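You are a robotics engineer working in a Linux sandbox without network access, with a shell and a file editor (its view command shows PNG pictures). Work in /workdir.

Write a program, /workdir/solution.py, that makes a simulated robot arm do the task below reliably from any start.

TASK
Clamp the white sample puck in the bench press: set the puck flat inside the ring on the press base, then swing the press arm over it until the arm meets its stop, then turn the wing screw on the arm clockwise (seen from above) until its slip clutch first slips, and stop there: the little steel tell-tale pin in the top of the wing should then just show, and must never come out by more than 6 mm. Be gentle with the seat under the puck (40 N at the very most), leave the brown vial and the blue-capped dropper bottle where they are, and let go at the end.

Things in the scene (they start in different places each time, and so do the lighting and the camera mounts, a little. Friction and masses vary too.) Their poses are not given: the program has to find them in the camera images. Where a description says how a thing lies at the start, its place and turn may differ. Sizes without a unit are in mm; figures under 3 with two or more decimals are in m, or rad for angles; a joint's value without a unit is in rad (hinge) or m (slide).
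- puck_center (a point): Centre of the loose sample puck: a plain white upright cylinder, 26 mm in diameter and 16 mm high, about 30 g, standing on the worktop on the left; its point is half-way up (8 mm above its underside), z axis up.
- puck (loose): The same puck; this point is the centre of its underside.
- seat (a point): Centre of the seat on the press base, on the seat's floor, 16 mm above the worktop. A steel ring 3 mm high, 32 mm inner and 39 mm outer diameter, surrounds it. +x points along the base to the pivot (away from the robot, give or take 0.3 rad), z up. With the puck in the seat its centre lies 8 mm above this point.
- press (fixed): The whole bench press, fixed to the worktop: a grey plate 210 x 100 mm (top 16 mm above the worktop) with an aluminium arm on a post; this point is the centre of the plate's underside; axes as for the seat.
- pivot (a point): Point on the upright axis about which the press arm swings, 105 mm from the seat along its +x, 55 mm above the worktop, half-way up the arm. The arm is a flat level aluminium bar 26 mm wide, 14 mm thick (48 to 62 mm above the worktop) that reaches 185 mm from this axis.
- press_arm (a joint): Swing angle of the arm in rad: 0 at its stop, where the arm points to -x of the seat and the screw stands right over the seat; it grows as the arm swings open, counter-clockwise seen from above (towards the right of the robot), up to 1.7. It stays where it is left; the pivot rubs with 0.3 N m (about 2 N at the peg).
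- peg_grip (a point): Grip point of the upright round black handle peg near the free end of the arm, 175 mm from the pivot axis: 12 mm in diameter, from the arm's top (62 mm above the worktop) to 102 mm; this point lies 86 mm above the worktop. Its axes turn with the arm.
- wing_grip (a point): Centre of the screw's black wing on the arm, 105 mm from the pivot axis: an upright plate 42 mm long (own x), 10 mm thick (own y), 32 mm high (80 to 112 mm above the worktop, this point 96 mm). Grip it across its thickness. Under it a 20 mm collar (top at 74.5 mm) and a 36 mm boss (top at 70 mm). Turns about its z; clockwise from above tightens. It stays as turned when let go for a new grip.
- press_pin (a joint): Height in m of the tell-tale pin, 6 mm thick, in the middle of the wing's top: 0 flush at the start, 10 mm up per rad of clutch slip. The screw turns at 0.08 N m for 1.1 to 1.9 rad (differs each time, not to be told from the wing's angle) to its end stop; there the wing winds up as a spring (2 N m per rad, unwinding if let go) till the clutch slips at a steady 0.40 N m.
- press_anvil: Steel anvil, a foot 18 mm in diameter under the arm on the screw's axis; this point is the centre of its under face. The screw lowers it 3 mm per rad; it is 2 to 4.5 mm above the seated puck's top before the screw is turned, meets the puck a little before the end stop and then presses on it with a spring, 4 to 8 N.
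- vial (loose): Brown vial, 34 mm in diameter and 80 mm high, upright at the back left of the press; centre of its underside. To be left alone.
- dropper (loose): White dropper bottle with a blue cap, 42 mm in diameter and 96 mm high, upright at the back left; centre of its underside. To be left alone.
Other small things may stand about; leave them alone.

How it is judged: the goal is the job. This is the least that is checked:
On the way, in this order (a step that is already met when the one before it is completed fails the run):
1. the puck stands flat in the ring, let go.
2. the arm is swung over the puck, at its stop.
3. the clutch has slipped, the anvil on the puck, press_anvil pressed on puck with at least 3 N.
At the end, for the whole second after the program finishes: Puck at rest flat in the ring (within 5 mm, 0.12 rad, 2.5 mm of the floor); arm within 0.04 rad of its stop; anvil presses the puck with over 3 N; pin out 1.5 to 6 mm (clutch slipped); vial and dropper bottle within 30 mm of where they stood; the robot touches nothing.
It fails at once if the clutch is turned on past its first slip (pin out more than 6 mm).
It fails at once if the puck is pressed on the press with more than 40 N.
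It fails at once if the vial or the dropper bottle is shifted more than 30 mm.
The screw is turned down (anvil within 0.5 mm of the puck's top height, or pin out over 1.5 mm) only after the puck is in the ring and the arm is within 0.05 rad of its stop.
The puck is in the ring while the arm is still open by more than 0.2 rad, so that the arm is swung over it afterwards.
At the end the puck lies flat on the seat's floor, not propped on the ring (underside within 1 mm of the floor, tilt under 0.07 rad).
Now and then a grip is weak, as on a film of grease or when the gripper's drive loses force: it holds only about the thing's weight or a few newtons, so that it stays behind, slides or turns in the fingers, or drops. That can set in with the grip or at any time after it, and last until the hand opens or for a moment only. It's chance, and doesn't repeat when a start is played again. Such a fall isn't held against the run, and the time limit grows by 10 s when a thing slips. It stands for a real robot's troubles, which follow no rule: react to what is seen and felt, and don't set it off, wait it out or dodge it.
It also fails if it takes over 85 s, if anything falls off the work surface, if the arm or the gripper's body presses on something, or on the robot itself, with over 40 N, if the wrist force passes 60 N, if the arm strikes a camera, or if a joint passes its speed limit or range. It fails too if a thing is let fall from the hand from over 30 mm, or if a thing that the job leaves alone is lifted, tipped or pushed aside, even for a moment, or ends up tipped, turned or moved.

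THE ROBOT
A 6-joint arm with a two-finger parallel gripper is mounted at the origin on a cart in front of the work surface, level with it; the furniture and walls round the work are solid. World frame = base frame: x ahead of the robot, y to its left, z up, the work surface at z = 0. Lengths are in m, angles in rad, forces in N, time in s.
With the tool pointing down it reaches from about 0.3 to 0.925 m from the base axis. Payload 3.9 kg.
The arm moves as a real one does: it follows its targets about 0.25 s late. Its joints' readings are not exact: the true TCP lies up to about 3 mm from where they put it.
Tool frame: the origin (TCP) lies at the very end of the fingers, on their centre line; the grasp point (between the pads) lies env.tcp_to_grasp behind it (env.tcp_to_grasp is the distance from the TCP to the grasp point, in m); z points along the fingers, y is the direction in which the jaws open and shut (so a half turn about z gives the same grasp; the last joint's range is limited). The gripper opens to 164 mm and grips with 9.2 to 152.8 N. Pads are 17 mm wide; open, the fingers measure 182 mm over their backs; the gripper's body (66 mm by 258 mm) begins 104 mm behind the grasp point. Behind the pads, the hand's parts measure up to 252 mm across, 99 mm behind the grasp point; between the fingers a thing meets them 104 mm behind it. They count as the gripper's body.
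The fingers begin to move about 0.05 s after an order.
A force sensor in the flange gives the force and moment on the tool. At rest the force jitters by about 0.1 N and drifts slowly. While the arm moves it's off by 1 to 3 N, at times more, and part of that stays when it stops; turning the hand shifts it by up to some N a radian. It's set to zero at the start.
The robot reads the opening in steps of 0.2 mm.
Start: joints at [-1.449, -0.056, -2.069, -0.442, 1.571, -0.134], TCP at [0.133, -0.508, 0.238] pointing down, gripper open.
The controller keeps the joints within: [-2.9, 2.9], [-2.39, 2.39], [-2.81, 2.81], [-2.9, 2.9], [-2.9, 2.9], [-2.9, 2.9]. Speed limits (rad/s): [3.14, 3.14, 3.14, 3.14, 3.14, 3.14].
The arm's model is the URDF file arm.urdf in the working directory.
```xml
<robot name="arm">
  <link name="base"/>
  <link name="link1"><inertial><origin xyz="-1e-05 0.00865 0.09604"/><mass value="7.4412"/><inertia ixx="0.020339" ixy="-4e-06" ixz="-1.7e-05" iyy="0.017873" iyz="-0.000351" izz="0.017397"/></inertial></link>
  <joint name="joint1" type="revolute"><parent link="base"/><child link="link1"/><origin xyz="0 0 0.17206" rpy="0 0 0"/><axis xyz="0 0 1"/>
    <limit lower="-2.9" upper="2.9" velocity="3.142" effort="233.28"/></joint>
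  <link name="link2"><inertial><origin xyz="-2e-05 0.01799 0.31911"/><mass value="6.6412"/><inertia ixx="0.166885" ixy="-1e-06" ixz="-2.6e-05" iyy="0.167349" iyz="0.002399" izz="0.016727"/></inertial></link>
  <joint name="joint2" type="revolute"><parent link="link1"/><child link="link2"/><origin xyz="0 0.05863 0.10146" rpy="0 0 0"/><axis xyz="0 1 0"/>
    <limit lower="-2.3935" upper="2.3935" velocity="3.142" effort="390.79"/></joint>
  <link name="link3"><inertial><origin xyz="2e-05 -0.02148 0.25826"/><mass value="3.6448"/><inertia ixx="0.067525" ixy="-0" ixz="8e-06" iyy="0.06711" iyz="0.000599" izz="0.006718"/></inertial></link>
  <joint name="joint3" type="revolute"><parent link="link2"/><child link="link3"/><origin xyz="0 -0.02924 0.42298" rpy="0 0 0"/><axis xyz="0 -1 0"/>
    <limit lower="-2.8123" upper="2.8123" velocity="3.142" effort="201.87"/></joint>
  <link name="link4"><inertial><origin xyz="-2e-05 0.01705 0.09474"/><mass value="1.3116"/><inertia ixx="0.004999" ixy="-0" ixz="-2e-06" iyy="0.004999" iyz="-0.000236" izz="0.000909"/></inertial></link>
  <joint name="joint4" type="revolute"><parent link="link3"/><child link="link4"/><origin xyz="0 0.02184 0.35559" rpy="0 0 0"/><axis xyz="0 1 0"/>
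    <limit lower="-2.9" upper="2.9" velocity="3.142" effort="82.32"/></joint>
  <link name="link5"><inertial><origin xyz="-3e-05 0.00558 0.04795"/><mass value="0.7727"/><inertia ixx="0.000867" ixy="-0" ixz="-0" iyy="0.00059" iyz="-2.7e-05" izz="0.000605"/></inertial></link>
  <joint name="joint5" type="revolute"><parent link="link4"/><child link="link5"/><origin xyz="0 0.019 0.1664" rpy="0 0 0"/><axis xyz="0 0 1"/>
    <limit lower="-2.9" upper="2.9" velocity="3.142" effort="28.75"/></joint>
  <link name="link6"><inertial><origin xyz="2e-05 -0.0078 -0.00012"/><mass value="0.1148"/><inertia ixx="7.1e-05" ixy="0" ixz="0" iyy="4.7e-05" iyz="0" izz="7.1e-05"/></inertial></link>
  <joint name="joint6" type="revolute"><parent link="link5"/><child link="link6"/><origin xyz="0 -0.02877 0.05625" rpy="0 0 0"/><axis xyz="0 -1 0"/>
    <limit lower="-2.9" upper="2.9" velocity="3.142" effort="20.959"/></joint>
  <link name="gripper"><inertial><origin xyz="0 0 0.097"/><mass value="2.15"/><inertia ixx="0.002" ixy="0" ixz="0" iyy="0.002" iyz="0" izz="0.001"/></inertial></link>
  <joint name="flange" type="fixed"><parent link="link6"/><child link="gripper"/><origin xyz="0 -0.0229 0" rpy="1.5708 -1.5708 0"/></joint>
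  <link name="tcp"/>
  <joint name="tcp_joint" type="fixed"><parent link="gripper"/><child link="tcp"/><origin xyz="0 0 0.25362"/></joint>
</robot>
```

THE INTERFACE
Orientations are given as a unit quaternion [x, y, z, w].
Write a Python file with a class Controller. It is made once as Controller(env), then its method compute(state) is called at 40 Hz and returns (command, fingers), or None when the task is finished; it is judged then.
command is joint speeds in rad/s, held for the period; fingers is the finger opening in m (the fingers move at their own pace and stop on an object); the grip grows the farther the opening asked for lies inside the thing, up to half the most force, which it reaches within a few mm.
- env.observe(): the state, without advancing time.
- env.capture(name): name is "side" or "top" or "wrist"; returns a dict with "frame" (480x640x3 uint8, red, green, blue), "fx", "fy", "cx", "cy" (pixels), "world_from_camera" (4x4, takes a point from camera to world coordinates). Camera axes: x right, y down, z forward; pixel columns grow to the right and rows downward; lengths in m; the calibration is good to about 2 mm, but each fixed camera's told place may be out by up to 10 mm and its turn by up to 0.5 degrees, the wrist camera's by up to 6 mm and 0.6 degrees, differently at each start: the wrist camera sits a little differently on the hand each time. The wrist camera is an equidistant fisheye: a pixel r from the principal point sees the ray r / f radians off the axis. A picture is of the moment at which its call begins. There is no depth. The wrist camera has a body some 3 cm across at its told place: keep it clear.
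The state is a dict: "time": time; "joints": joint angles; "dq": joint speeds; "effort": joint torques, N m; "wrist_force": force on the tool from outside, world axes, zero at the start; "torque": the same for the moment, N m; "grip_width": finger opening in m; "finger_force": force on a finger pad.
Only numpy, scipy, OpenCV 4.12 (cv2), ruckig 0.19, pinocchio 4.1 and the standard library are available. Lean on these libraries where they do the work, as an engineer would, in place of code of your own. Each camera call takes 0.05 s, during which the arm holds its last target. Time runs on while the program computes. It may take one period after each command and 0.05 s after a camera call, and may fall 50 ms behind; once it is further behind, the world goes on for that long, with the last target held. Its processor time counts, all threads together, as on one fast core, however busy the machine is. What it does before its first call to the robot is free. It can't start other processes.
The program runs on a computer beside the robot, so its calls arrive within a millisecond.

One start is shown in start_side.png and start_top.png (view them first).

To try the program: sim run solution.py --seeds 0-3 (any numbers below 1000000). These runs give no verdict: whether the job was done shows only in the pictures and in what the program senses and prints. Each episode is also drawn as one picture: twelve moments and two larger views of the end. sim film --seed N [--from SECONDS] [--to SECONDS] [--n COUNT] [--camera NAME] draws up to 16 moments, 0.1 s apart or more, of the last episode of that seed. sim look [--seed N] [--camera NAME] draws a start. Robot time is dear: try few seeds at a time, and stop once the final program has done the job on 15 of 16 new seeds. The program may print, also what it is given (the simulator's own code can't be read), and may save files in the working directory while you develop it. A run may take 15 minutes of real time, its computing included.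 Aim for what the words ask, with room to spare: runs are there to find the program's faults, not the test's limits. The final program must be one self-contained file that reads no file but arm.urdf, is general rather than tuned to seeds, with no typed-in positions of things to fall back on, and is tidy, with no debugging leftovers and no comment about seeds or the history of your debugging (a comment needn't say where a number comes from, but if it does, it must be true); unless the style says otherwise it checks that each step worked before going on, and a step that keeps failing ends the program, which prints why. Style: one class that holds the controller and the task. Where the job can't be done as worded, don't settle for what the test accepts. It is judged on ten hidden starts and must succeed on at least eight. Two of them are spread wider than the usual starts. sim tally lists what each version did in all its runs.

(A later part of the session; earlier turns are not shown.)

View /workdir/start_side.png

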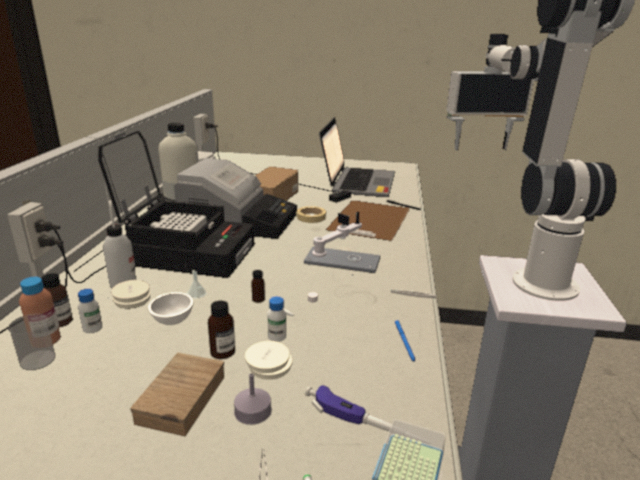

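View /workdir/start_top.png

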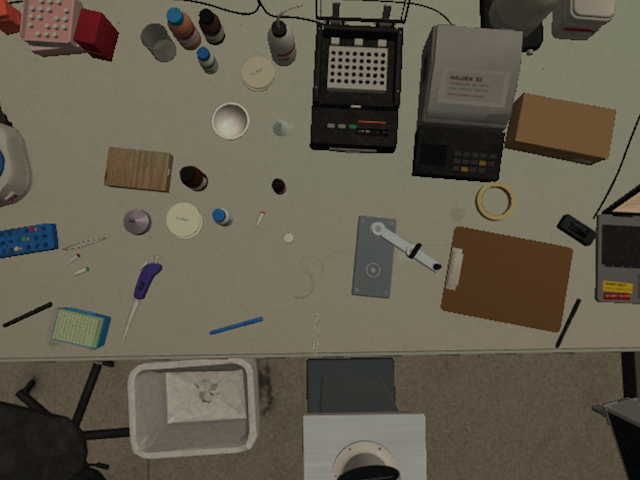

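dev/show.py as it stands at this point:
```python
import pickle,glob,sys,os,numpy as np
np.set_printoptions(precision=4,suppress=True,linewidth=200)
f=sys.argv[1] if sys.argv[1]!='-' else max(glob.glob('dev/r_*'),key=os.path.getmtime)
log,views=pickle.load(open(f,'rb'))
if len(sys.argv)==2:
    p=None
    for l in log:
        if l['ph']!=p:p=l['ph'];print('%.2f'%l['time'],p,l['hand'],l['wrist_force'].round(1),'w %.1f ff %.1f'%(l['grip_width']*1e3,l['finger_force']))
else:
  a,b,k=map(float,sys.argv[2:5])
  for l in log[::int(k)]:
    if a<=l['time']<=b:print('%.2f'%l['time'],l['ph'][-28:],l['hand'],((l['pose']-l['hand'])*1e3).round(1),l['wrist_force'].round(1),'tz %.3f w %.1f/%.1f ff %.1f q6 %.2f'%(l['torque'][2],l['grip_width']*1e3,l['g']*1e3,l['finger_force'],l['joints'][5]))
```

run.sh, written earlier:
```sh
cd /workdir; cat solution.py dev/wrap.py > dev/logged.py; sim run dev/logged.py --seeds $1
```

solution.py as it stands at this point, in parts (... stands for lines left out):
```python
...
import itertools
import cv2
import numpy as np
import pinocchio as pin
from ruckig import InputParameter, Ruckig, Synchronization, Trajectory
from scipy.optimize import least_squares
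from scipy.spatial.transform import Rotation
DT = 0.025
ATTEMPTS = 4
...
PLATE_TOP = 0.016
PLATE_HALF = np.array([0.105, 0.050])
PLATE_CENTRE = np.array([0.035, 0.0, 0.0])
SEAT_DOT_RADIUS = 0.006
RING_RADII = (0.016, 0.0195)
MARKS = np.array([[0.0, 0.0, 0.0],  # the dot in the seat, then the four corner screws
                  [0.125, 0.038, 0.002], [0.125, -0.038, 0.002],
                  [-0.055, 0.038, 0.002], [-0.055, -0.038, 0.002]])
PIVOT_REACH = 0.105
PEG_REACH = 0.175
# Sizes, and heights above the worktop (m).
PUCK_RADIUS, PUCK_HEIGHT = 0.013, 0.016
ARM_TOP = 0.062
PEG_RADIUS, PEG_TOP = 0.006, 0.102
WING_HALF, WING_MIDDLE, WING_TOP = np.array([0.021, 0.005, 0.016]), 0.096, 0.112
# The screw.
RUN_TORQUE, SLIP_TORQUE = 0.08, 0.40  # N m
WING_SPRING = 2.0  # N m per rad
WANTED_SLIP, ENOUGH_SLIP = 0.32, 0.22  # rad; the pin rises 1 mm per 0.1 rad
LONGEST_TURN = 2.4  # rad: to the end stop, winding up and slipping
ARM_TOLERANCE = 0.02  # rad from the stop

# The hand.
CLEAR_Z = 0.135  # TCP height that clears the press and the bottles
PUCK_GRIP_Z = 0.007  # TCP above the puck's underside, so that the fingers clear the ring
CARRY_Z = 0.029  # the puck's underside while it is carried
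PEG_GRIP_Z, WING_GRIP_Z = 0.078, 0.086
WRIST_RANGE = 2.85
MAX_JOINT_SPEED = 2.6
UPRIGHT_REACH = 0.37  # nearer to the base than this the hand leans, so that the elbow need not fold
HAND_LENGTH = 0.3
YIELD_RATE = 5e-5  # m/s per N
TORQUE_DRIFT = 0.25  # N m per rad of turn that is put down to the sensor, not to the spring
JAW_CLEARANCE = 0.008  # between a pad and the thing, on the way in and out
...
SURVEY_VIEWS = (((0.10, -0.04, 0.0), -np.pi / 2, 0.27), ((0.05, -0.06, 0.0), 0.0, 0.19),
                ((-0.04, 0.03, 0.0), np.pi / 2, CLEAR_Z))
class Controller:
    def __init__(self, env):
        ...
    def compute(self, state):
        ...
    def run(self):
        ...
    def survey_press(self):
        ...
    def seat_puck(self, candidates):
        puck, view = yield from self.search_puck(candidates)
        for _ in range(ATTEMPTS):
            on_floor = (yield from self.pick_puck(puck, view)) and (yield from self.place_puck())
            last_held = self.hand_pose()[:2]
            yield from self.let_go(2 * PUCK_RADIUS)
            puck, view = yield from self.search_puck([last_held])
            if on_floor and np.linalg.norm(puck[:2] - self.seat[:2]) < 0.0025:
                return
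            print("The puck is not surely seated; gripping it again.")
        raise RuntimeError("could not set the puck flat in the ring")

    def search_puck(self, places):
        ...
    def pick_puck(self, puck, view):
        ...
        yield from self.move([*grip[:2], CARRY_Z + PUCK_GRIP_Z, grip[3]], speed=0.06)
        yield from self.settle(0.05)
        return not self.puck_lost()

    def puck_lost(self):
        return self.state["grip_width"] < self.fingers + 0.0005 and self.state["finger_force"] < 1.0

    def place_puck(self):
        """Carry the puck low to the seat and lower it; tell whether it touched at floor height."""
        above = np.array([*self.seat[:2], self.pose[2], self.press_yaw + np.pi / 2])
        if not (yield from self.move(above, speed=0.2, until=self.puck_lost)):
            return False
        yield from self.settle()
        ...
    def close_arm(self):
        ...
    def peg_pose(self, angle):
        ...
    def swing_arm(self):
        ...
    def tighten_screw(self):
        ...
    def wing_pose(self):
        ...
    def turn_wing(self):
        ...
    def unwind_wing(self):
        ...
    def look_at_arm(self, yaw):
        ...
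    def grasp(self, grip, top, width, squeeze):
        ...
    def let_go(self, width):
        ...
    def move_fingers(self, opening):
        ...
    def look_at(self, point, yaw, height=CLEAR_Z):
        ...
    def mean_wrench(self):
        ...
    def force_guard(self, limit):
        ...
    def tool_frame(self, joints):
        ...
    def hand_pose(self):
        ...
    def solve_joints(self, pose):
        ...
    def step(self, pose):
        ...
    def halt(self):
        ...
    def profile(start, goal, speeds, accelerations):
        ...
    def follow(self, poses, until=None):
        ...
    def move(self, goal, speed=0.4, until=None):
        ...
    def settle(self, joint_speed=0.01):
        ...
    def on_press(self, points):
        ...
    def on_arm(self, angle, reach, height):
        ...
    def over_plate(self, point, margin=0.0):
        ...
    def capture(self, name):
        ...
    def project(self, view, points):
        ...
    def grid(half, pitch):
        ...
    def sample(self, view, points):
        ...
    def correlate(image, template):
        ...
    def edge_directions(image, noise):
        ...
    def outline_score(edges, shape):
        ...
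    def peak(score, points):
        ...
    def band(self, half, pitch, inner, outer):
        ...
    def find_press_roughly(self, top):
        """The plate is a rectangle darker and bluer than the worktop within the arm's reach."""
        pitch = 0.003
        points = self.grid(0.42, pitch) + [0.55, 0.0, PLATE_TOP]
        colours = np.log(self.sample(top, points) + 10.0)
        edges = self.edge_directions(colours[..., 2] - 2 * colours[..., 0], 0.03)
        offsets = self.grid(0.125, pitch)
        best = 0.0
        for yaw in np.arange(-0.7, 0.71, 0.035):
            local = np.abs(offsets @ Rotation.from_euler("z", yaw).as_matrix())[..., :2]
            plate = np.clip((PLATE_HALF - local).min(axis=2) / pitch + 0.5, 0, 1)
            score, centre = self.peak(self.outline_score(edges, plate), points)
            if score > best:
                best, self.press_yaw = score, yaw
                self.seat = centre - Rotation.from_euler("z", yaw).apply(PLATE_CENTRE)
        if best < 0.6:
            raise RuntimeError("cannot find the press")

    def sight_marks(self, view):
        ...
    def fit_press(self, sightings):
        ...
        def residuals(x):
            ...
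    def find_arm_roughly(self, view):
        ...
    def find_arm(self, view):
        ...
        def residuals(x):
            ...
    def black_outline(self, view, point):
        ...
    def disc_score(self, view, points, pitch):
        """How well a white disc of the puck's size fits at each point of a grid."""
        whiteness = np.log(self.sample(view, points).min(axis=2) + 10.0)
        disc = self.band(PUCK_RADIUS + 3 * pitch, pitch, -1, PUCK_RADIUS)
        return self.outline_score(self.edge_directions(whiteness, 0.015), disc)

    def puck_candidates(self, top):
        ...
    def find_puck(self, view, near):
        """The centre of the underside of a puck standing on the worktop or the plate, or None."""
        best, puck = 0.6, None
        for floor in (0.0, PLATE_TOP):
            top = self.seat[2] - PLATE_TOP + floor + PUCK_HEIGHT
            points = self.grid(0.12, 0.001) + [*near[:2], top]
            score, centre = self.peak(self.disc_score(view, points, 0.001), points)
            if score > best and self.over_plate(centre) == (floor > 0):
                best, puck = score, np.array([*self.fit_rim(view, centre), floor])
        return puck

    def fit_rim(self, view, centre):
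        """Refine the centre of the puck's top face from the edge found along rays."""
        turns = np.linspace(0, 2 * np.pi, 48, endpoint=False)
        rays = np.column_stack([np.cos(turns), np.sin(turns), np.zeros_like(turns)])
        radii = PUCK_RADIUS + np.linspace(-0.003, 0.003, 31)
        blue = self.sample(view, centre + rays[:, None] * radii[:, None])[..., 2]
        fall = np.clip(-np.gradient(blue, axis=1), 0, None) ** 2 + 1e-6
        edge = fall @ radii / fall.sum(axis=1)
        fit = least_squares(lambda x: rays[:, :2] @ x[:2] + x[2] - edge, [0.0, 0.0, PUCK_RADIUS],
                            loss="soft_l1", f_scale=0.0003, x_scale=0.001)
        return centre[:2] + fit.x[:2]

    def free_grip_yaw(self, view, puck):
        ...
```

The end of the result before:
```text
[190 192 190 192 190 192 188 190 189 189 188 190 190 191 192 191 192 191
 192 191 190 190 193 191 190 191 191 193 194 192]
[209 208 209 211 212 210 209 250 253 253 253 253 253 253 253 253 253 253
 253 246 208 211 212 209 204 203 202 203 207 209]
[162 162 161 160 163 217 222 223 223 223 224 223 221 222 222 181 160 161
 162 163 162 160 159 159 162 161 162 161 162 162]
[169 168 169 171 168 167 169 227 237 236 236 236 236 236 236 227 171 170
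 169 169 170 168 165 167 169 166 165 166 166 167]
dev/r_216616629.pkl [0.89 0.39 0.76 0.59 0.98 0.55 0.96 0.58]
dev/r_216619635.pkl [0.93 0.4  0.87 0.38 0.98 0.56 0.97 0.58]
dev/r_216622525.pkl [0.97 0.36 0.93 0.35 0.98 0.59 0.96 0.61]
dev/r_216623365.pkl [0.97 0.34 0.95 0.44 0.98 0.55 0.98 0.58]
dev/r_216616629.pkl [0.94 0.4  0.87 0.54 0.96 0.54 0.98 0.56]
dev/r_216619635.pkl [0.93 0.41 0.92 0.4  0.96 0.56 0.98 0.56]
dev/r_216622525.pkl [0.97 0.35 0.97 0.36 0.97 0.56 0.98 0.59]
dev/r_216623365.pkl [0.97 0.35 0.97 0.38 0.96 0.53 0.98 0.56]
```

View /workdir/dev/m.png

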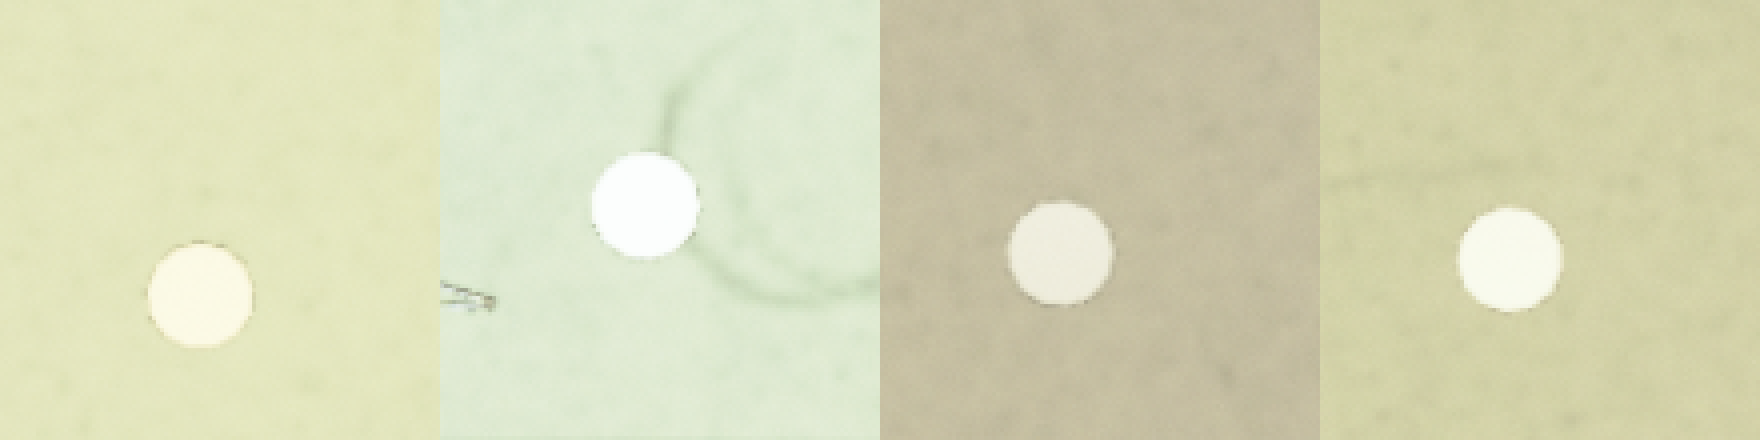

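```bash
cd /workdir; python3 - <<'E'
s=open('solution.py').read()
def R(a,b):
    global s
    assert s.count(a)==1,a
    s=s.replace(a,b)
R("ARM_TOP = 0.062\n","PUCK_FACE_RADIUS = 0.0122  # the bright top face inside the bevel, as it shows in pictures\nARM_TOP = 0.062\n")
R("pitch, -1, PUCK_RADIUS)","pitch, -1, PUCK_FACE_RADIUS)")
R("radii = PUCK_RADIUS +","radii = PUCK_FACE_RADIUS +")
R("[0.0, 0.0, PUCK_RADIUS]","[0.0, 0.0, radii.mean()]")
R("best, puck = 0.6, None","best, puck = 0.7, None")
R("if best < 0.6:","if best < 0.7:")
R("PEG_RADIUS, PEG_TOP","PEG_RADIUS, PEG_TOP") 
open('solution.py','w').write(s)
E
bash dev/run.sh 25,42,54,59; python3 dev/an.py 4 | grep -v -E "^ +[0-9]|pick_|place_|seat_puck |close_arm |tighten_screw "
```

View /workdir/dev/m.png

```text
seed 25: ran (51.9 s, 0.1 s of it while the program computed)
  peaks (forces smoothed over 0.04 s; joint_speed as a share of its limit): {'wrist_N': 14.29, 'joint_speed': 0.65}
  printed:
      press 15 0.05 [ 0.5389 -0.1619  0.016 ] -0.091 [ 4.1 -1.6 -0.4]
      8.7 puck (array([0.5692, 0.2597, 0.    ]), array([ 30.2, 421.6]))
      21.9 puck (array([ 0.54  , -0.1621,  0.016 ]), array([ 1.1, -0.1]))
      23.2 arm 1.0048 wing -0.612 slip 0.000 pin 0
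      34.0 arm -0.0007 wing -1.615 slip 0.000 pin 0
      47.9 arm -0.0017 wing -0.552 slip 0.311 pin 1
    Done: the puck is clamped.
    dev/r_217257677.pkl
seed 42: ran (48.93 s, 0.26 s of it while the program computed)
  peaks (forces smoothed over 0.04 s; joint_speed as a share of its limit): {'wrist_N': 14.63, 'joint_speed': 0.63}
  printed:
      press 14 0.05 [0.5952 0.0551 0.016 ] 0.059 [ 3.2  0.3 -0. ]
      8.4 puck (array([0.5465, 0.1494, 0.    ]), array([-48.6,  94.4]))
      20.0 puck (array([0.596, 0.055, 0.016]), array([ 0.8, -0.1]))
      21.4 arm 1.0347 wing -0.451 slip 0.000 pin 0
      32.4 arm -0.0054 wing -1.488 slip 0.000 pin 0
      44.8 arm -0.0036 wing 0.194 slip 0.311 pin 1
    Done: the puck is clamped.
    dev/r_217259369.pkl
seed 54: ran (50.83 s, 0.15 s of it while the program computed)
  peaks (forces smoothed over 0.04 s; joint_speed as a share of its limit): {'wrist_N': 12.55, 'joint_speed': 0.65}
  printed:
      press 14 0.03 [ 0.5489 -0.07    0.0152] 0.004 [ 3.2  1.7 -3.2]
      8.5 puck (array([0.3659, 0.2183, 0.    ]), array([-183.1,  288.4]))
      21.5 puck (array([ 0.5498, -0.0703,  0.016 ]), array([ 0.8, -0.3]))
      22.9 arm 1.0345 wing 0.132 slip 0.000 pin 0
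      33.8 arm -0.0031 wing 2.238 slip 0.000 pin 0
      46.7 arm -0.0020 wing 0.374 slip 0.310 pin 1
    Done: the puck is clamped.
    dev/r_217255101.pkl
seed 59: ran (51.38 s, 0.1 s of it while the program computed)
  peaks (forces smoothed over 0.04 s; joint_speed as a share of its limit): {'wrist_N': 13.25, 'joint_speed': 0.66}
  printed:
      press 14 0.05 [0.4248 0.0065 0.0157] -0.087 [ 2.1  4.7 -0.5]
      8.4 puck (array([0.4728, 0.2907, 0.    ]), array([ 48. , 284.2]))
      21.1 puck (array([0.4259, 0.0064, 0.016 ]), array([ 1.1, -0.2]))
      22.4 arm 1.0755 wing 2.057 slip 0.000 pin 0
      33.6 arm -0.0008 wing 0.979 slip 0.000 pin 0
      47.3 arm -0.0065 wing -1.113 slip 0.310 pin 1
    Done: the puck is clamped.
    dev/r_217260302.pkl
seed 25 drawn, picture: /workdir/pics/film_12_25.png
seed 42 drawn, picture: /workdir/pics/film_12_42.png
seed 54 drawn, picture: /workdir/pics/film_12_54.png
seed 59 drawn, picture: /workdir/pics/film_12_59.png
4 run
dev/r_217255101.pkl q6 -2.49..1.42 q3 -2.65
     seat_puck/let_go 12.8 N at 18.9 [ 2.3 10.6  6.7]
     close_arm/swing_arm 11.4 N at 27.2 [ 9.   7.1 -0.5]
     close_arm/let_go 9.5 N at 31.9 [ 7.6 -4.  -4.2]
     tighten_screw/turn_wing 14.8 N at 42.2 [ 0.1 10.7 10.2]
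     tighten_screw/let_go 10.8 N at 44.4 [ 6.7  6.9 -4.9]
     touch z 22.6
     pin height 1.7 mm [ 0.4 -0.  -0.4 -0. ]
dev/r_217257677.pkl q6 -2.03..1.34 q3 -2.51
     tighten_screw/turn_wing 15.2 N at 41.1 [-8.7  3.8 11.9]
     tighten_screw/let_go 14.2 N at 45.6 [  1.    4.6 -13.3]
     touch z 23.1
     pin height 2.4 mm [ 0.8 -0.  -0.7 -0. ]
dev/r_217259369.pkl q6 -1.79..1.55 q3 -2.46
     tighten_screw/turn_wing 16.9 N at 39.3 [-12.6   1.   11.2]
     touch z 22.9
     pin height 2.0 mm [ 0.4 -0.  -0.4 -0. ]
dev/r_217260302.pkl q6 -1.83..1.58 q3 -2.71
     seat_puck/let_go 15.5 N at 18.4 [-9.9 -8.8  8. ]
     close_arm/swing_arm 13.3 N at 26.1 [-11.3  -6.7   1.6]
     close_arm/let_go 10.0 N at 31.5 [-6.9 -6.9 -2. ]
     tighten_screw/turn_wing 21.5 N at 39.0 [-19.2  -2.7   9.2]
     touch z 23.4
     pin height 3.3 mm [ 0.4 -0.  -0.4 -0. ]
```

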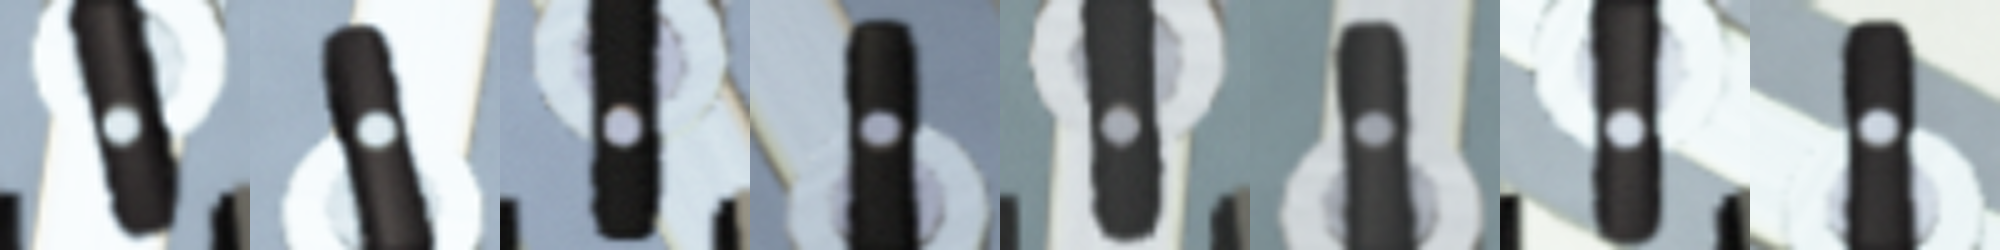

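```bash
cd /workdir; python3 dev/show.py dev/r_217257677.pkl 38.6 46 10 | cut -c1-170
sed -i 's/WANTED_SLIP, ENOUGH_SLIP = 0.32, 0.22/WANTED_SLIP, ENOUGH_SLIP = 0.35, 0.24/' solution.py
cat > dev/inj.py <<'E'

_B2=Controller
class Controller(_B2):
    k=0; done=None; hold=0
    def compute(s,st):
        r=super().compute(st)
        if r is None:return r
        if s.done is None:s.done=set()
        ph=s.phase(); v,g=r
        if 'place_puck' in ph and 'p' not in s.done and np.linalg.norm(s.hand_pose()[:2]-s.seat[:2])<DROP:
            s.done.add('p'); s.hold=10; s.w=0.030; print('inject drop',st['time'])
        if ph.endswith('turn_wing'):
            s.k+=1
            if s.slip>WS and 'w' not in s.done:
                s.done.add('w'); s.hold=HOLD; s.w=0.0145; print('inject wing',st['time'])
            if CAP and s.k%3==0 and st['torque'][2]-s.free_torque>0.18:
                s.capture('wrist')['x']=0; s.views[-1]['slip']=s.slip; s.views[-1]['tz']=st['torque'][2]-s.free_torque
        if s.hold>0: s.hold-=1; g=s.w
        return v,g
E
(cat solution.py dev/wrap.py dev/inj.py; echo "DROP=0.012;WS=9;HOLD=0;CAP=1") > dev/i1.py
(cat solution.py dev/wrap.py dev/inj.py; echo "DROP=0.065;WS=0.12;HOLD=30;CAP=0") > dev/i2.py
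sim run dev/i1.py --seeds 3; sim run dev/i2.py --seeds 4
```

```text
38.80 run/tighten_screw/turn_wing [ 0.539  -0.162   0.086   1.5265] [-0.   0.  -0.  -3.9] [0.2 0.2 1.5] tz -0.010 w 9.6/4.0 ff 76.4 q6 -1.94
39.05 run/tighten_screw/turn_wing [ 0.539  -0.162   0.086   1.5152] [ -0.    0.   -0.  -78.8] [ 0.3 -0.2  2.2] tz 0.035 w 9.6/4.0 ff 76.4 q6 -1.93
39.30 run/tighten_screw/turn_wing [ 0.5389 -0.162   0.086   1.4371] [   0.     0.     0.  -113.2] [-0.3  0.8  3. ] tz 0.097 w 9.6/4.0 ff 76.4 q6 -1.85
39.55 run/tighten_screw/turn_wing [ 0.5389 -0.162   0.086   1.3296] [   0.     0.     0.1 -118.2] [-1.   0.8  3.8] tz 0.110 w 9.6/4.0 ff 76.4 q6 -1.75
39.80 run/tighten_screw/turn_wing [ 0.5389 -0.1619  0.0859  1.2177] [   0.1   -0.     0.2 -118.8] [-3.6  0.3  4.8] tz 0.100 w 9.6/4.0 ff 76.4 q6 -1.63
40.05 run/tighten_screw/turn_wing [ 0.5388 -0.1619  0.0859  1.1053] [   0.1   -0.     0.2 -118.9] [-4.8  1.8  6.9] tz 0.101 w 9.6/4.0 ff 76.4 q6 -1.52
40.30 run/tighten_screw/turn_wing [ 0.5388 -0.1619  0.0859  0.9928] [   0.1   -0.     0.3 -118.9] [-5.   1.6  7.3] tz 0.117 w 9.6/4.0 ff 76.4 q6 -1.41
40.55 run/tighten_screw/turn_wing [ 0.5388 -0.1619  0.0859  0.8803] [   0.2   -0.     0.4 -118.9] [-6.9  2.2  7.3] tz 0.106 w 9.6/4.0 ff 76.4 q6 -1.30
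40.80 run/tighten_screw/turn_wing [ 0.5387 -0.1619  0.0859  0.7678] [   0.2   -0.1    0.6 -118.9] [-8.   3.4  9. ] tz 0.107 w 9.6/4.0 ff 76.4 q6 -1.18
41.05 run/tighten_screw/turn_wing [ 0.5387 -0.1618  0.0858  0.6553] [   0.3   -0.1    0.7 -118.9] [-8.2  4.6 11. ] tz 0.112 w 9.6/4.0 ff 76.4 q6 -1.07
41.30 run/tighten_screw/turn_wing [ 0.5386 -0.1618  0.0858  0.5429] [   0.3   -0.2    0.8 -119. ] [-8.4  3.9 11.1] tz 0.109 w 9.6/4.0 ff 76.4 q6 -0.96
41.55 run/tighten_screw/turn_wing [ 0.5385 -0.1617  0.0858  0.4305] [   0.4   -0.3    0.9 -119.1] [-7.7  3.9 10.1] tz 0.103 w 9.6/4.0 ff 76.4 q6 -0.85
41.80 run/tighten_screw/turn_wing [ 0.5385 -0.1616  0.0859  0.318 ] [   0.5   -0.3    1.  -119.1] [-7.4  4.2  8.8] tz 0.102 w 9.6/4.0 ff 76.4 q6 -0.73
42.05 run/tighten_screw/turn_wing [ 0.5384 -0.1615  0.0859  0.2056] [   0.5   -0.4    1.1 -119.2] [-6.3  4.6  7.3] tz 0.098 w 9.6/4.0 ff 76.4 q6 -0.62
42.30 run/tighten_screw/turn_wing [ 0.5384 -0.1615  0.0859  0.0931] [   0.6   -0.5    1.2 -119.2] [-5.9  4.1  7.3] tz 0.119 w 9.6/4.0 ff 76.4 q6 -0.51
42.55 run/tighten_screw/turn_wing [ 0.5383 -0.1614  0.0859 -0.0194] [   0.6   -0.6    1.2 -119.3] [-5.8  3.8  7.7] tz 0.116 w 9.6/4.0 ff 76.4 q6 -0.40
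42.80 run/tighten_screw/turn_wing [ 0.5383 -0.1613  0.0859 -0.1318] [   0.6   -0.7    1.3 -119.3] [-5.8  3.7  6.1] tz 0.113 w 9.6/4.0 ff 76.4 q6 -0.28
43.05 run/tighten_screw/turn_wing [ 0.5383 -0.1612  0.086  -0.2442] [   0.7   -0.8    1.3 -119.4] [-5.2  4.2  5.6] tz 0.118 w 9.6/4.0 ff 76.4 q6 -0.17
43.30 run/tighten_screw/turn_wing [ 0.5383 -0.1611  0.086  -0.3561] [   0.7   -0.9    1.4 -120. ] [-4.4  4.   5.3] tz 0.304 w 9.6/4.0 ff 76.5 q6 -0.06
43.55 run/tighten_screw/turn_wing [ 0.5383 -0.161   0.086  -0.4682] [   0.7   -1.     1.4 -120.4] [-3.7  4.2  5. ] tz 0.423 w 9.6/4.0 ff 76.6 q6 0.05
43.80 run/tighten_screw/turn_wing [ 0.5383 -0.1609  0.086  -0.5807] [   0.7   -1.     1.4 -120.4] [-2.8  4.3  3.8] tz 0.423 w 9.6/4.0 ff 76.6 q6 0.16
44.05 run/tighten_screw/turn_wing [ 0.5383 -0.1608  0.086  -0.6913] [  0.6  -1.1   1.5 -71.6] [-3.3  4.6  2.9] tz 0.404 w 9.6/4.0 ff 76.6 q6 0.27
44.30 run/tighten_screw/turn_wing [ 0.5383 -0.1608  0.086  -0.7506] [  0.6  -1.2   1.5 -16.4] [-2.5  4.5  3.1] tz 0.403 w 9.6/4.0 ff 76.6 q6 0.33
44.55 wing/unwind_wing/mean_wrench [ 0.5383 -0.1607  0.086  -0.7633] [ 0.6 -1.2  1.5 -4. ] [-2.6  4.7  2.3] tz 0.403 w 9.6/4.0 ff 76.6 q6 0.35
44.80 wing/unwind_wing/move/follow [ 0.5382 -0.1607  0.0861 -0.7654] [ 0.8 -1.2  1.4 32.9] [-0.3  3.6 -1.8] tz 0.402 w 9.6/4.0 ff 76.6 q6 0.35
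45.05 wing/unwind_wing/move/follow [ 0.5381 -0.1607  0.0862 -0.7147] [  0.8  -1.2   1.3 135.9] [ 1.5  3.6 -7.2] tz 0.260 w 9.6/4.0 ff 76.5 q6 0.30
45.30 /tighten_screw/let_go/settle [ 0.5381 -0.1608  0.0862 -0.603 ] [ 0.8 -1.1  1.3 35.4] [ 0.8  3.5 -7.4] tz 0.066 w 9.6/4.0 ff 76.4 q6 0.19
45.55 en_screw/let_go/move_fingers [ 0.5381 -0.1609  0.0864 -0.5719] [ 0.8 -1.1  1.1  4.2] [  0.9   4.3 -12.9] tz 0.030 w 9.6/26.0 ff 76.4 q6 0.16
45.80 en_screw/let_go/move_fingers [ 0.5398 -0.1631  0.0887 -0.5686] [-0.8  1.2 -1.2  0.9] [-0.5  0.3  0.4] tz -0.006 w 25.5/26.0 ff 0.0 q6 0.15
seed 3: ran (73.68 s, 0.15 s of it while the program computed)
  peaks (forces smoothed over 0.04 s; joint_speed as a share of its limit): {'wrist_N': 10.03, 'joint_speed': 0.64}
  printed:
      press 14 0.06 [0.5029 0.0355 0.0163] 0.007 [-0.2  1.9  1.9]
      8.8 puck (array([0.4359, 0.4076, 0.    ]), array([-67. , 372.1]))
    inject drop 15.775
      18.9 puck (array([0.5051, 0.0352, 0.016 ]), array([ 2.2, -0.3]))
    The puck is not surely seated; gripping it again.
      26.2 puck (array([0.504 , 0.0329, 0.016 ]), array([ 1.1, -2.7]))
    The puck is not surely seated; gripping it again.
      33.3 puck (array([0.5034, 0.0331, 0.016 ]), array([ 0.5, -2.4]))
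    The puck is not surely seated; gripping it again.
      43.9 puck (array([0.5037, 0.0355, 0.016 ]), array([ 0.9, -0. ]))
      45.3 arm 1.0369 wing 0.649 slip 0.000 pin 0
      56.3 arm -0.0028 wing -0.400 slip 0.000 pin 0
      69.7 arm -0.0106 wing -2.304 slip 0.343 pin 1
    Done: the puck is clamped.
    dev/r_217483457.pkl
seed 3 drawn, picture: /workdir/pics/film_13_3.png
1 run
seed 4: ran (69.53 s, 0.28 s of it while the program computed)
  peaks (forces smoothed over 0.04 s; joint_speed as a share of its limit): {'wrist_N': 14.21, 'joint_speed': 0.64}
  printed:
      press 13 0.05 [0.4956 0.0215 0.015 ] -0.218 [ 1.   4.6 -3.4]
      9.0 puck (array([0.4824, 0.4358, 0.    ]), array([-13.2, 414.3]))
    inject drop 15.725
      19.2 puck (array([0.4996, 0.0603, 0.016 ]), array([ 4. , 38.8]))
      20.3 puck (array([0.4995, 0.0603, 0.016 ]), array([ 4. , 38.9]))
    The puck is not surely seated; gripping it again.
      31.4 puck (array([0.4966, 0.0214, 0.016 ]), array([ 1.1, -0.1]))
      32.6 arm 1.2418 wing -0.164 slip 0.000 pin 0
      44.1 arm -0.0030 wing -1.409 slip 0.000 pin 0
    inject wing 53.775
      56.5 arm -0.0026 wing -0.038 slip 0.145 pin 1
    The clutch has not slipped far enough; gripping the wing again.
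      65.4 arm 0.0027 wing -0.216 slip 0.341 pin 1
    Done: the puck is clamped.
    dev/r_217610281.pkl
seed 4 drawn, picture: /workdir/pics/film_14_4.png
1 run
```

```bash
cd /workdir; python3 dev/show.py dev/r_217483457.pkl 20.5 25.2 4 | cut -c1-170; python3 dev/show.py dev/r_217483457.pkl 29.5 32 4 | cut -c1-170; python3 - <<'E'
import pickle,numpy as np,cv2
log,V=pickle.load(open('dev/r_217483457.pkl','rb'))
T=[]
for v in V:
    if 'slip' in v:
        g=v['frame'][262:312,295:345].mean(2);c=g[:,20:30];
        t=cv2.resize(v['frame'][255:315,295:345,::-1],None,fx=3,fy=3);cv2.putText(t,'%.2f %.2f'%(v['slip'],v['tz']),(2,12),0,.45,(0,0,255));T.append(t)
T=T[:24]
while len(T)%12:T.append(T[0]*0)
A=np.vstack([np.hstack(T[i:i+12]) for i in range(0,len(T),12)])
B=np.hstack([cv2.resize(v['frame'][110:200,275:365,::-1],(450,450),interpolation=cv2.INTER_CUBIC) for v in V[5:9]])
cv2.imwrite('dev/m.png',np.vstack([A,B]))
E
```

View /workdir/dev/m.png

```text
20.50 /pick_puck/grasp/move/follow [0.5069 0.0349 0.0831 1.5774] [ -1.8   0.3 -43.2   0.1] [-3.3 -2.8 -0.1] tz 0.016 w 41.9/42.0 ff 0.0 q6 -1.65
20.60 /pick_puck/grasp/move/follow [0.5065 0.035  0.064  1.5773] [ -1.4   0.2 -25.9   0.2] [-3.  -3.  -1.6] tz 0.028 w 41.9/42.0 ff 0.0 q6 -1.65
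20.70 _puck/pick_puck/grasp/settle [0.5059 0.035  0.0506 1.5773] [ -0.8   0.2 -12.6   0.2] [-4.3 -3.3 -1.9] tz 0.023 w 41.9/42.0 ff 0.0 q6 -1.65
20.80 _puck/pick_puck/grasp/settle [0.5056 0.035  0.0436 1.5773] [-0.5  0.2 -5.6  0.2] [-3.1 -3.  -2. ] tz 0.017 w 41.9/42.0 ff 0.0 q6 -1.65
20.90 _puck/pick_puck/grasp/settle [0.5055 0.035  0.0405 1.5773] [-0.4  0.2 -2.5  0.2] [-2.6 -2.9 -1.1] tz 0.009 w 41.9/42.0 ff 0.0 q6 -1.65
21.00 _puck/pick_puck/grasp/settle [0.5055 0.0351 0.0393 1.5774] [-0.4  0.1 -1.3  0. ] [-2.7 -2.5 -0.7] tz 0.022 w 41.9/42.0 ff 0.0 q6 -1.65
21.10 rasp/force_guard/mean_wrench [0.5054 0.0352 0.0387 1.5775] [-0.3  0.  -0.7 -0. ] [-3.  -2.7 -0.5] tz 0.013 w 41.9/42.0 ff 0.0 q6 -1.65
21.20 /pick_puck/grasp/move/follow [0.5053 0.0352 0.0384 1.5776] [-0.2  0.  -0.4 -0.1] [-2.7 -2.6 -0.5] tz 0.020 w 41.9/42.0 ff 0.0 q6 -1.65
21.30 /pick_puck/grasp/move/follow [0.5052 0.0352 0.0382 1.5776] [-0.1  0.  -1.9 -0.1] [-3.1 -2.9 -0.2] tz 0.020 w 41.9/42.0 ff 0.0 q6 -1.65
21.40 /pick_puck/grasp/move/follow [0.5052 0.0352 0.0379 1.5776] [-0.1 -0.  -4.1 -0.1] [-2.9 -3.2  0.1] tz 0.008 w 41.9/42.0 ff 0.0 q6 -1.65
21.50 /pick_puck/grasp/move/follow [0.5052 0.0352 0.0367 1.5776] [-0.1 -0.  -5.5 -0.1] [-2.8 -2.8 -0.1] tz 0.015 w 41.9/42.0 ff 0.0 q6 -1.65
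21.60 /pick_puck/grasp/move/follow [0.5051 0.0352 0.0348 1.5776] [-0.  -0.  -6.  -0.1] [-3.5 -2.9 -0.1] tz 0.018 w 41.9/42.0 ff 0.0 q6 -1.65
21.70 /pick_puck/grasp/move/follow [0.5051 0.0352 0.0326 1.5776] [ 0.  -0.  -6.3 -0.1] [-2.8 -2.8  0. ] tz 0.015 w 41.9/42.0 ff 0.0 q6 -1.65
21.80 /pick_puck/grasp/move/follow [0.5051 0.0352 0.0302 1.5776] [ 0.  -0.  -6.4 -0.1] [-2.8 -2.9 -0.1] tz 0.018 w 41.9/42.0 ff 0.0 q6 -1.65
21.90 /pick_puck/grasp/move/follow [0.5051 0.0352 0.0277 1.5776] [ 0.  -0.  -4.7 -0.1] [-2.8 -2.5 -0.5] tz 0.016 w 41.9/42.0 ff 0.0 q6 -1.65
22.00 _puck/pick_puck/grasp/settle [0.505  0.0352 0.0254 1.5776] [ 0.1 -0.  -2.4 -0.1] [-2.9 -2.6 -1.2] tz 0.021 w 41.9/42.0 ff 0.0 q6 -1.65
22.10 _puck/pick_puck/grasp/settle [0.505  0.0352 0.0241 1.5776] [ 0.1 -0.  -1.1 -0.1] [-3.2 -2.6 -0.9] tz 0.025 w 41.9/42.0 ff 0.0 q6 -1.65
22.20 /pick_puck/grasp/mean_wrench [0.5051 0.0352 0.0235 1.5776] [ 0.  -0.  -0.5 -0.1] [-3.2 -2.8 -0.7] tz 0.016 w 41.9/42.0 ff 0.0 q6 -1.65
22.30 /pick_puck/grasp/mean_wrench [0.5051 0.0352 0.0232 1.5776] [ 0.  -0.  -0.2 -0.1] [-3.  -2.8 -0.5] tz 0.013 w 41.9/42.0 ff 0.0 q6 -1.65
22.40 pick_puck/grasp/move_fingers [0.5051 0.0352 0.0231 1.5776] [-0.  -0.  -0.1 -0.1] [-3.2 -2.7 -0.4] tz 0.016 w 41.9/23.0 ff 0.0 q6 -1.65
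22.50 pick_puck/grasp/move_fingers [0.5051 0.0352 0.023  1.5776] [-0.  -0.  -0.  -0.1] [-3.  -2.7 -0.4] tz 0.022 w 32.7/23.0 ff 0.0 q6 -1.65
22.60 pick_puck/grasp/move_fingers [0.5051 0.0352 0.023  1.5776] [-0.  -0.  -0.  -0.1] [-3.  -2.8 -0.1] tz 0.026 w 24.4/23.0 ff 12.6 q6 -1.65
22.70 pick_puck/grasp/move_fingers [0.5051 0.0352 0.023  1.5776] [-0.  -0.  -0.  -0.1] [-3.3 -2.7  0.1] tz 0.021 w 23.8/23.0 ff 33.2 q6 -1.65
22.80 t_puck/pick_puck/move/follow [0.5051 0.0352 0.023  1.5776] [-0.  -0.   0.5 -0.1] [-3.  -2.8  0.3] tz 0.017 w 23.8/23.0 ff 33.9 q6 -1.65
22.90 t_puck/pick_puck/move/follow [0.5051 0.0352 0.023  1.5776] [-0.  -0.   5.3 -0.1] [-3.3 -2.7  0.4] tz 0.033 w 23.8/23.0 ff 33.9 q6 -1.65
23.00 t_puck/pick_puck/move/follow [0.5047 0.0352 0.0234 1.5776] [ 0.4 -0.  10.6 -0.1] [-2.6 -3.  -1.4] tz 0.020 w 23.8/23.0 ff 33.9 q6 -1.65
23.10 t_puck/pick_puck/move/follow [0.5038 0.0353 0.0259 1.5776] [ 1.3 -0.1 10.1 -0.1] [-3.6 -2.4 -1.9] tz 0.012 w 23.8/23.0 ff 33.9 q6 -1.65
23.20 n/seat_puck/pick_puck/settle [0.5043 0.0353 0.0302 1.5776] [ 0.8 -0.1  5.8 -0.1] [-2.6 -2.2 -0.8] tz 0.019 w 23.8/23.0 ff 33.9 q6 -1.65
23.30 n/seat_puck/pick_puck/settle [0.5048 0.0352 0.0334 1.5776] [ 0.3 -0.   2.6 -0.1] [-1.9 -2.6 -1.2] tz 0.015 w 24.0/23.0 ff 18.1 q6 -1.65
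23.40 _puck/place_puck/move/follow [0.5049 0.0352 0.0348 1.5776] [ 0.   0.   1.2 -0.1] [-2.6 -3.3 -1.4] tz 0.016 w 24.8/23.0 ff 2.1 q6 -1.65
23.50 _puck/place_puck/move/follow [0.5049 0.0352 0.0354 1.5776] [-1.8  0.3  0.6 -0.1] [-2.5 -3.1 -1.6] tz 0.016 w 23.5/23.0 ff 0.0 q6 -1.65
23.60 run/seat_puck/let_go/settle [0.5051 0.0352 0.036  1.5776] [-0.1  0.  -0.4  0. ] [-2.7 -3.  -1.3] tz 0.012 w 23.1/23.0 ff 0.0 q6 -1.65
23.70 eat_puck/let_go/move_fingers [0.5051 0.0352 0.0361 1.5776] [-0.2  0.  -0.6 -0. ] [-2.6 -2.8 -1.3] tz 0.027 w 24.2/42.0 ff 0.0 q6 -1.65
23.80 eat_puck/let_go/move_fingers [0.5051 0.0352 0.0361 1.5776] [-0.2  0.  -0.6 -0. ] [-2.6 -2.7 -1.4] tz 0.024 w 35.5/42.0 ff 0.0 q6 -1.65
23.90 eat_puck/let_go/move_fingers [0.5051 0.0352 0.0361 1.5776] [-0.2  0.  -0.6 -0. ] [-2.6 -2.8 -1.1] tz 0.024 w 41.3/42.0 ff 0.0 q6 -1.65
24.00 eat_puck/let_go/move_fingers [0.5051 0.0352 0.0359 1.5776] [-0.1  0.  -0.4  0. ] [-2.7 -2.6 -1.2] tz 0.023 w 41.9/42.0 ff 0.0 q6 -1.65
24.10 seat_puck/let_go/move/follow [0.505  0.0352 0.0357 1.5776] [-0.1  0.  -0.   0. ] [-2.7 -2.8 -1. ] tz 0.019 w 41.9/42.0 ff 0.0 q6 -1.65
24.20 seat_puck/let_go/move/follow [0.505  0.0352 0.0357 1.5776] [-0.1  0.   4.3  0. ] [-2.7 -2.7 -1.3] tz 0.021 w 41.9/42.0 ff 0.0 q6 -1.65
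24.30 seat_puck/let_go/move/follow [0.5049 0.0352 0.0358 1.5776] [ 0.1 -0.  17.9  0. ] [-2.6 -2.5 -1.5] tz 0.021 w 41.9/42.0 ff 0.0 q6 -1.65
24.40 seat_puck/let_go/move/follow [0.5038 0.0353 0.0389 1.5776] [ 1.2 -0.1 37.3  0. ] [-3.4 -2.7 -2.9] tz 0.020 w 41.9/42.0 ff 0.0 q6 -1.65
24.50 seat_puck/let_go/move/follow [0.504  0.0353 0.049  1.5776] [ 1.  -0.1 52.   0. ] [-3.3 -2.7 -1.9] tz 0.013 w 41.9/42.0 ff 0.0 q6 -1.65
24.60 seat_puck/let_go/move/follow [0.5046 0.0353 0.0658 1.5776] [ 0.4 -0.  55.7  0. ] [-2.8 -3.2 -0.9] tz 0.013 w 41.9/42.0 ff 0.0 q6 -1.65
24.70 seat_puck/let_go/move/follow [0.5053 0.0352 0.0864 1.5776] [-0.4  0.  46.1  0. ] [-1.9 -4.5 -0.3] tz 0.020 w 41.9/42.0 ff 0.0 q6 -1.65
24.80 seat_puck/let_go/move/follow [0.5058 0.0352 0.1061 1.5776] [-0.8  0.1 28.9 -0. ] [-2.9 -2.8 -0.1] tz 0.023 w 41.9/42.0 ff 0.0 q6 -1.65
24.90 run/seat_puck/let_go/settle [0.5057 0.0352 0.1204 1.5776] [-0.7  0.1 14.6 -0. ] [-2.8 -2.6  1. ] tz 0.025 w 41.9/42.0 ff 0.0 q6 -1.65
25.00 run/seat_puck/let_go/settle [0.5052 0.0352 0.1282 1.5776] [-0.3  0.   6.8 -0. ] [-3.1 -1.9  0.2] tz 0.014 w 41.9/42.0 ff 0.0 q6 -1.65
25.10 rch_puck/look_at/move/follow [0.5049 0.0352 0.1317 1.5776] [ 0.1 -0.6  3.3 -0. ] [-3.3 -2.1 -0.3] tz 0.019 w 41.9/42.0 ff 0.0 q6 -1.65
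25.20 rch_puck/look_at/move/follow [0.5047 0.0352 0.1333 1.5776] [ 0.3 -7.   1.7 -0. ] [-3.4 -2.3 -0.6] tz 0.021 w 41.9/42.0 ff 0.0 q6 -1.65
29.55 /pick_puck/grasp/mean_wrench [0.504  0.0329 0.0232 1.5776] [ 0.  -0.  -0.2 -0.1] [-2.8 -2.9 -0.4] tz 0.031 w 41.9/42.0 ff 0.0 q6 -1.65
29.65 pick_puck/grasp/move_fingers [0.504  0.0329 0.0231 1.5776] [-0.  -0.  -0.1 -0.1] [-2.8 -2.7 -0.4] tz 0.023 w 41.9/23.0 ff 0.0 q6 -1.65
29.75 pick_puck/grasp/move_fingers [0.504  0.0329 0.023  1.5776] [-0.  -0.  -0.  -0.1] [-2.6 -2.6  0. ] tz 0.012 w 32.7/23.0 ff 0.0 q6 -1.65
29.85 pick_puck/grasp/move_fingers [0.504  0.0329 0.023  1.5776] [-0.  -0.  -0.  -0.1] [-2.7 -2.4  0. ] tz 0.023 w 24.4/23.0 ff 12.6 q6 -1.65
29.95 pick_puck/grasp/move_fingers [0.504  0.0329 0.023  1.5776] [-0.  -0.  -0.  -0.1] [-2.9 -2.5  0.3] tz 0.010 w 23.8/23.0 ff 33.2 q6 -1.65
30.05 t_puck/pick_puck/move/follow [0.504  0.0329 0.023  1.5776] [-0.  -0.   0.5 -0.1] [-3.  -2.7  0.5] tz 0.020 w 23.8/23.0 ff 33.9 q6 -1.65
30.15 t_puck/pick_puck/move/follow [0.504  0.0329 0.023  1.5776] [-0.  -0.   5.3 -0.1] [-2.9 -2.5  0.1] tz 0.019 w 24.8/23.0 ff 1.6 q6 -1.65
30.25 t_puck/pick_puck/move/follow [0.5036 0.0329 0.0234 1.5776] [ 0.4 -0.  10.6 -0.1] [-2.8 -2.7 -0.9] tz 0.025 w 24.8/23.0 ff 1.1 q6 -1.65
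30.35 t_puck/pick_puck/move/follow [0.5027 0.033  0.0259 1.5776] [ 1.3 -0.1 10.1 -0.1] [-3.2 -3.1 -1.6] tz 0.019 w 24.8/23.0 ff 1.1 q6 -1.65
30.45 n/seat_puck/pick_puck/settle [0.5032 0.0329 0.0303 1.5776] [ 0.8 -0.1  5.7 -0.1] [-2.6 -3.4 -0.8] tz 0.023 w 24.0/23.0 ff 0.0 q6 -1.65
30.55 n/seat_puck/pick_puck/settle [0.5037 0.0329 0.0334 1.5776] [ 0.3 -0.   2.6 -0.1] [-3.2 -3.4 -1.2] tz 0.024 w 23.1/23.0 ff 0.0 q6 -1.65
30.65 run/seat_puck/let_go/settle [0.5038 0.0329 0.0348 1.5776] [ 0.2 -0.   1.2 -0.1] [-3.4 -2.7 -1. ] tz 0.022 w 23.1/23.0 ff 0.0 q6 -1.65
30.75 eat_puck/let_go/move_fingers [0.5038 0.0329 0.0354 1.5776] [ 0.2 -0.   0.6 -0.1] [-3.2 -2.6 -0.9] tz 0.019 w 22.9/42.0 ff 0.0 q6 -1.65
30.85 eat_puck/let_go/move_fingers [0.5038 0.0329 0.0357 1.5776] [ 0.1 -0.   0.3 -0.1] [-3.4 -2.7 -1. ] tz 0.024 w 29.1/42.0 ff 0.0 q6 -1.65
30.95 eat_puck/let_go/move_fingers [0.5039 0.0329 0.0358 1.5776] [ 0.1 -0.   0.2 -0.1] [-3.3 -2.4 -0.7] tz 0.019 w 39.8/42.0 ff 0.0 q6 -1.65
31.05 eat_puck/let_go/move_fingers [0.5039 0.0329 0.0359 1.5776] [ 0.1 -0.   0.1 -0.1] [-3.3 -2.5 -0.7] tz 0.026 w 41.7/42.0 ff 0.0 q6 -1.65
31.15 eat_puck/let_go/move_fingers [0.5039 0.0329 0.0359 1.5776] [ 0.1 -0.   0.1 -0.1] [-3.1 -2.5 -0.8] tz 0.025 w 41.9/42.0 ff 0.0 q6 -1.65
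31.25 seat_puck/let_go/move/follow [0.5039 0.0329 0.0359 1.5776] [ 0.  -0.   1.4 -0.1] [-3.3 -2.5 -0.8] tz 0.029 w 41.9/42.0 ff 0.0 q6 -1.65
31.35 seat_puck/let_go/move/follow [0.5039 0.0329 0.0361 1.5776] [ 0.1 -0.  10.  -0.1] [-3.4 -2.7 -1.3] tz 0.022 w 41.9/42.0 ff 0.0 q6 -1.65
31.45 seat_puck/let_go/move/follow [0.5037 0.0329 0.0377 1.5776] [ 0.3 -0.  27.  -0.1] [-2.7 -2.6 -1.9] tz 0.017 w 41.9/42.0 ff 0.0 q6 -1.65
31.55 seat_puck/let_go/move/follow [0.5036 0.0329 0.0443 1.5776] [ 0.3 -0.  44.8 -0.1] [-3.1 -2.3 -2.9] tz 0.019 w 41.9/42.0 ff 0.0 q6 -1.65
31.65 seat_puck/let_go/move/follow [0.504  0.0329 0.0579 1.5776] [ 0.  -0.  54.7 -0.1] [-3.6 -2.8 -1.9] tz 0.018 w 41.9/42.0 ff 0.0 q6 -1.65
31.75 seat_puck/let_go/move/follow [0.5046 0.0328 0.0771 1.5776] [-0.7  0.  51.3 -0.1] [-2.7 -4.  -2. ] tz 0.021 w 41.9/42.0 ff 0.0 q6 -1.65
31.85 seat_puck/let_go/move/follow [0.5053 0.0328 0.0979 1.5776] [-1.3  0.1 36.6 -0.1] [-2.4 -3.  -1.1] tz 0.025 w 41.9/42.0 ff 0.0 q6 -1.65
31.95 run/seat_puck/let_go/settle [0.5054 0.0328 0.1152 1.5776] [-1.4  0.1 19.8 -0.1] [-2.6 -2.9  0.4] tz 0.021 w 41.9/42.0 ff 0.0 q6 -1.65
```

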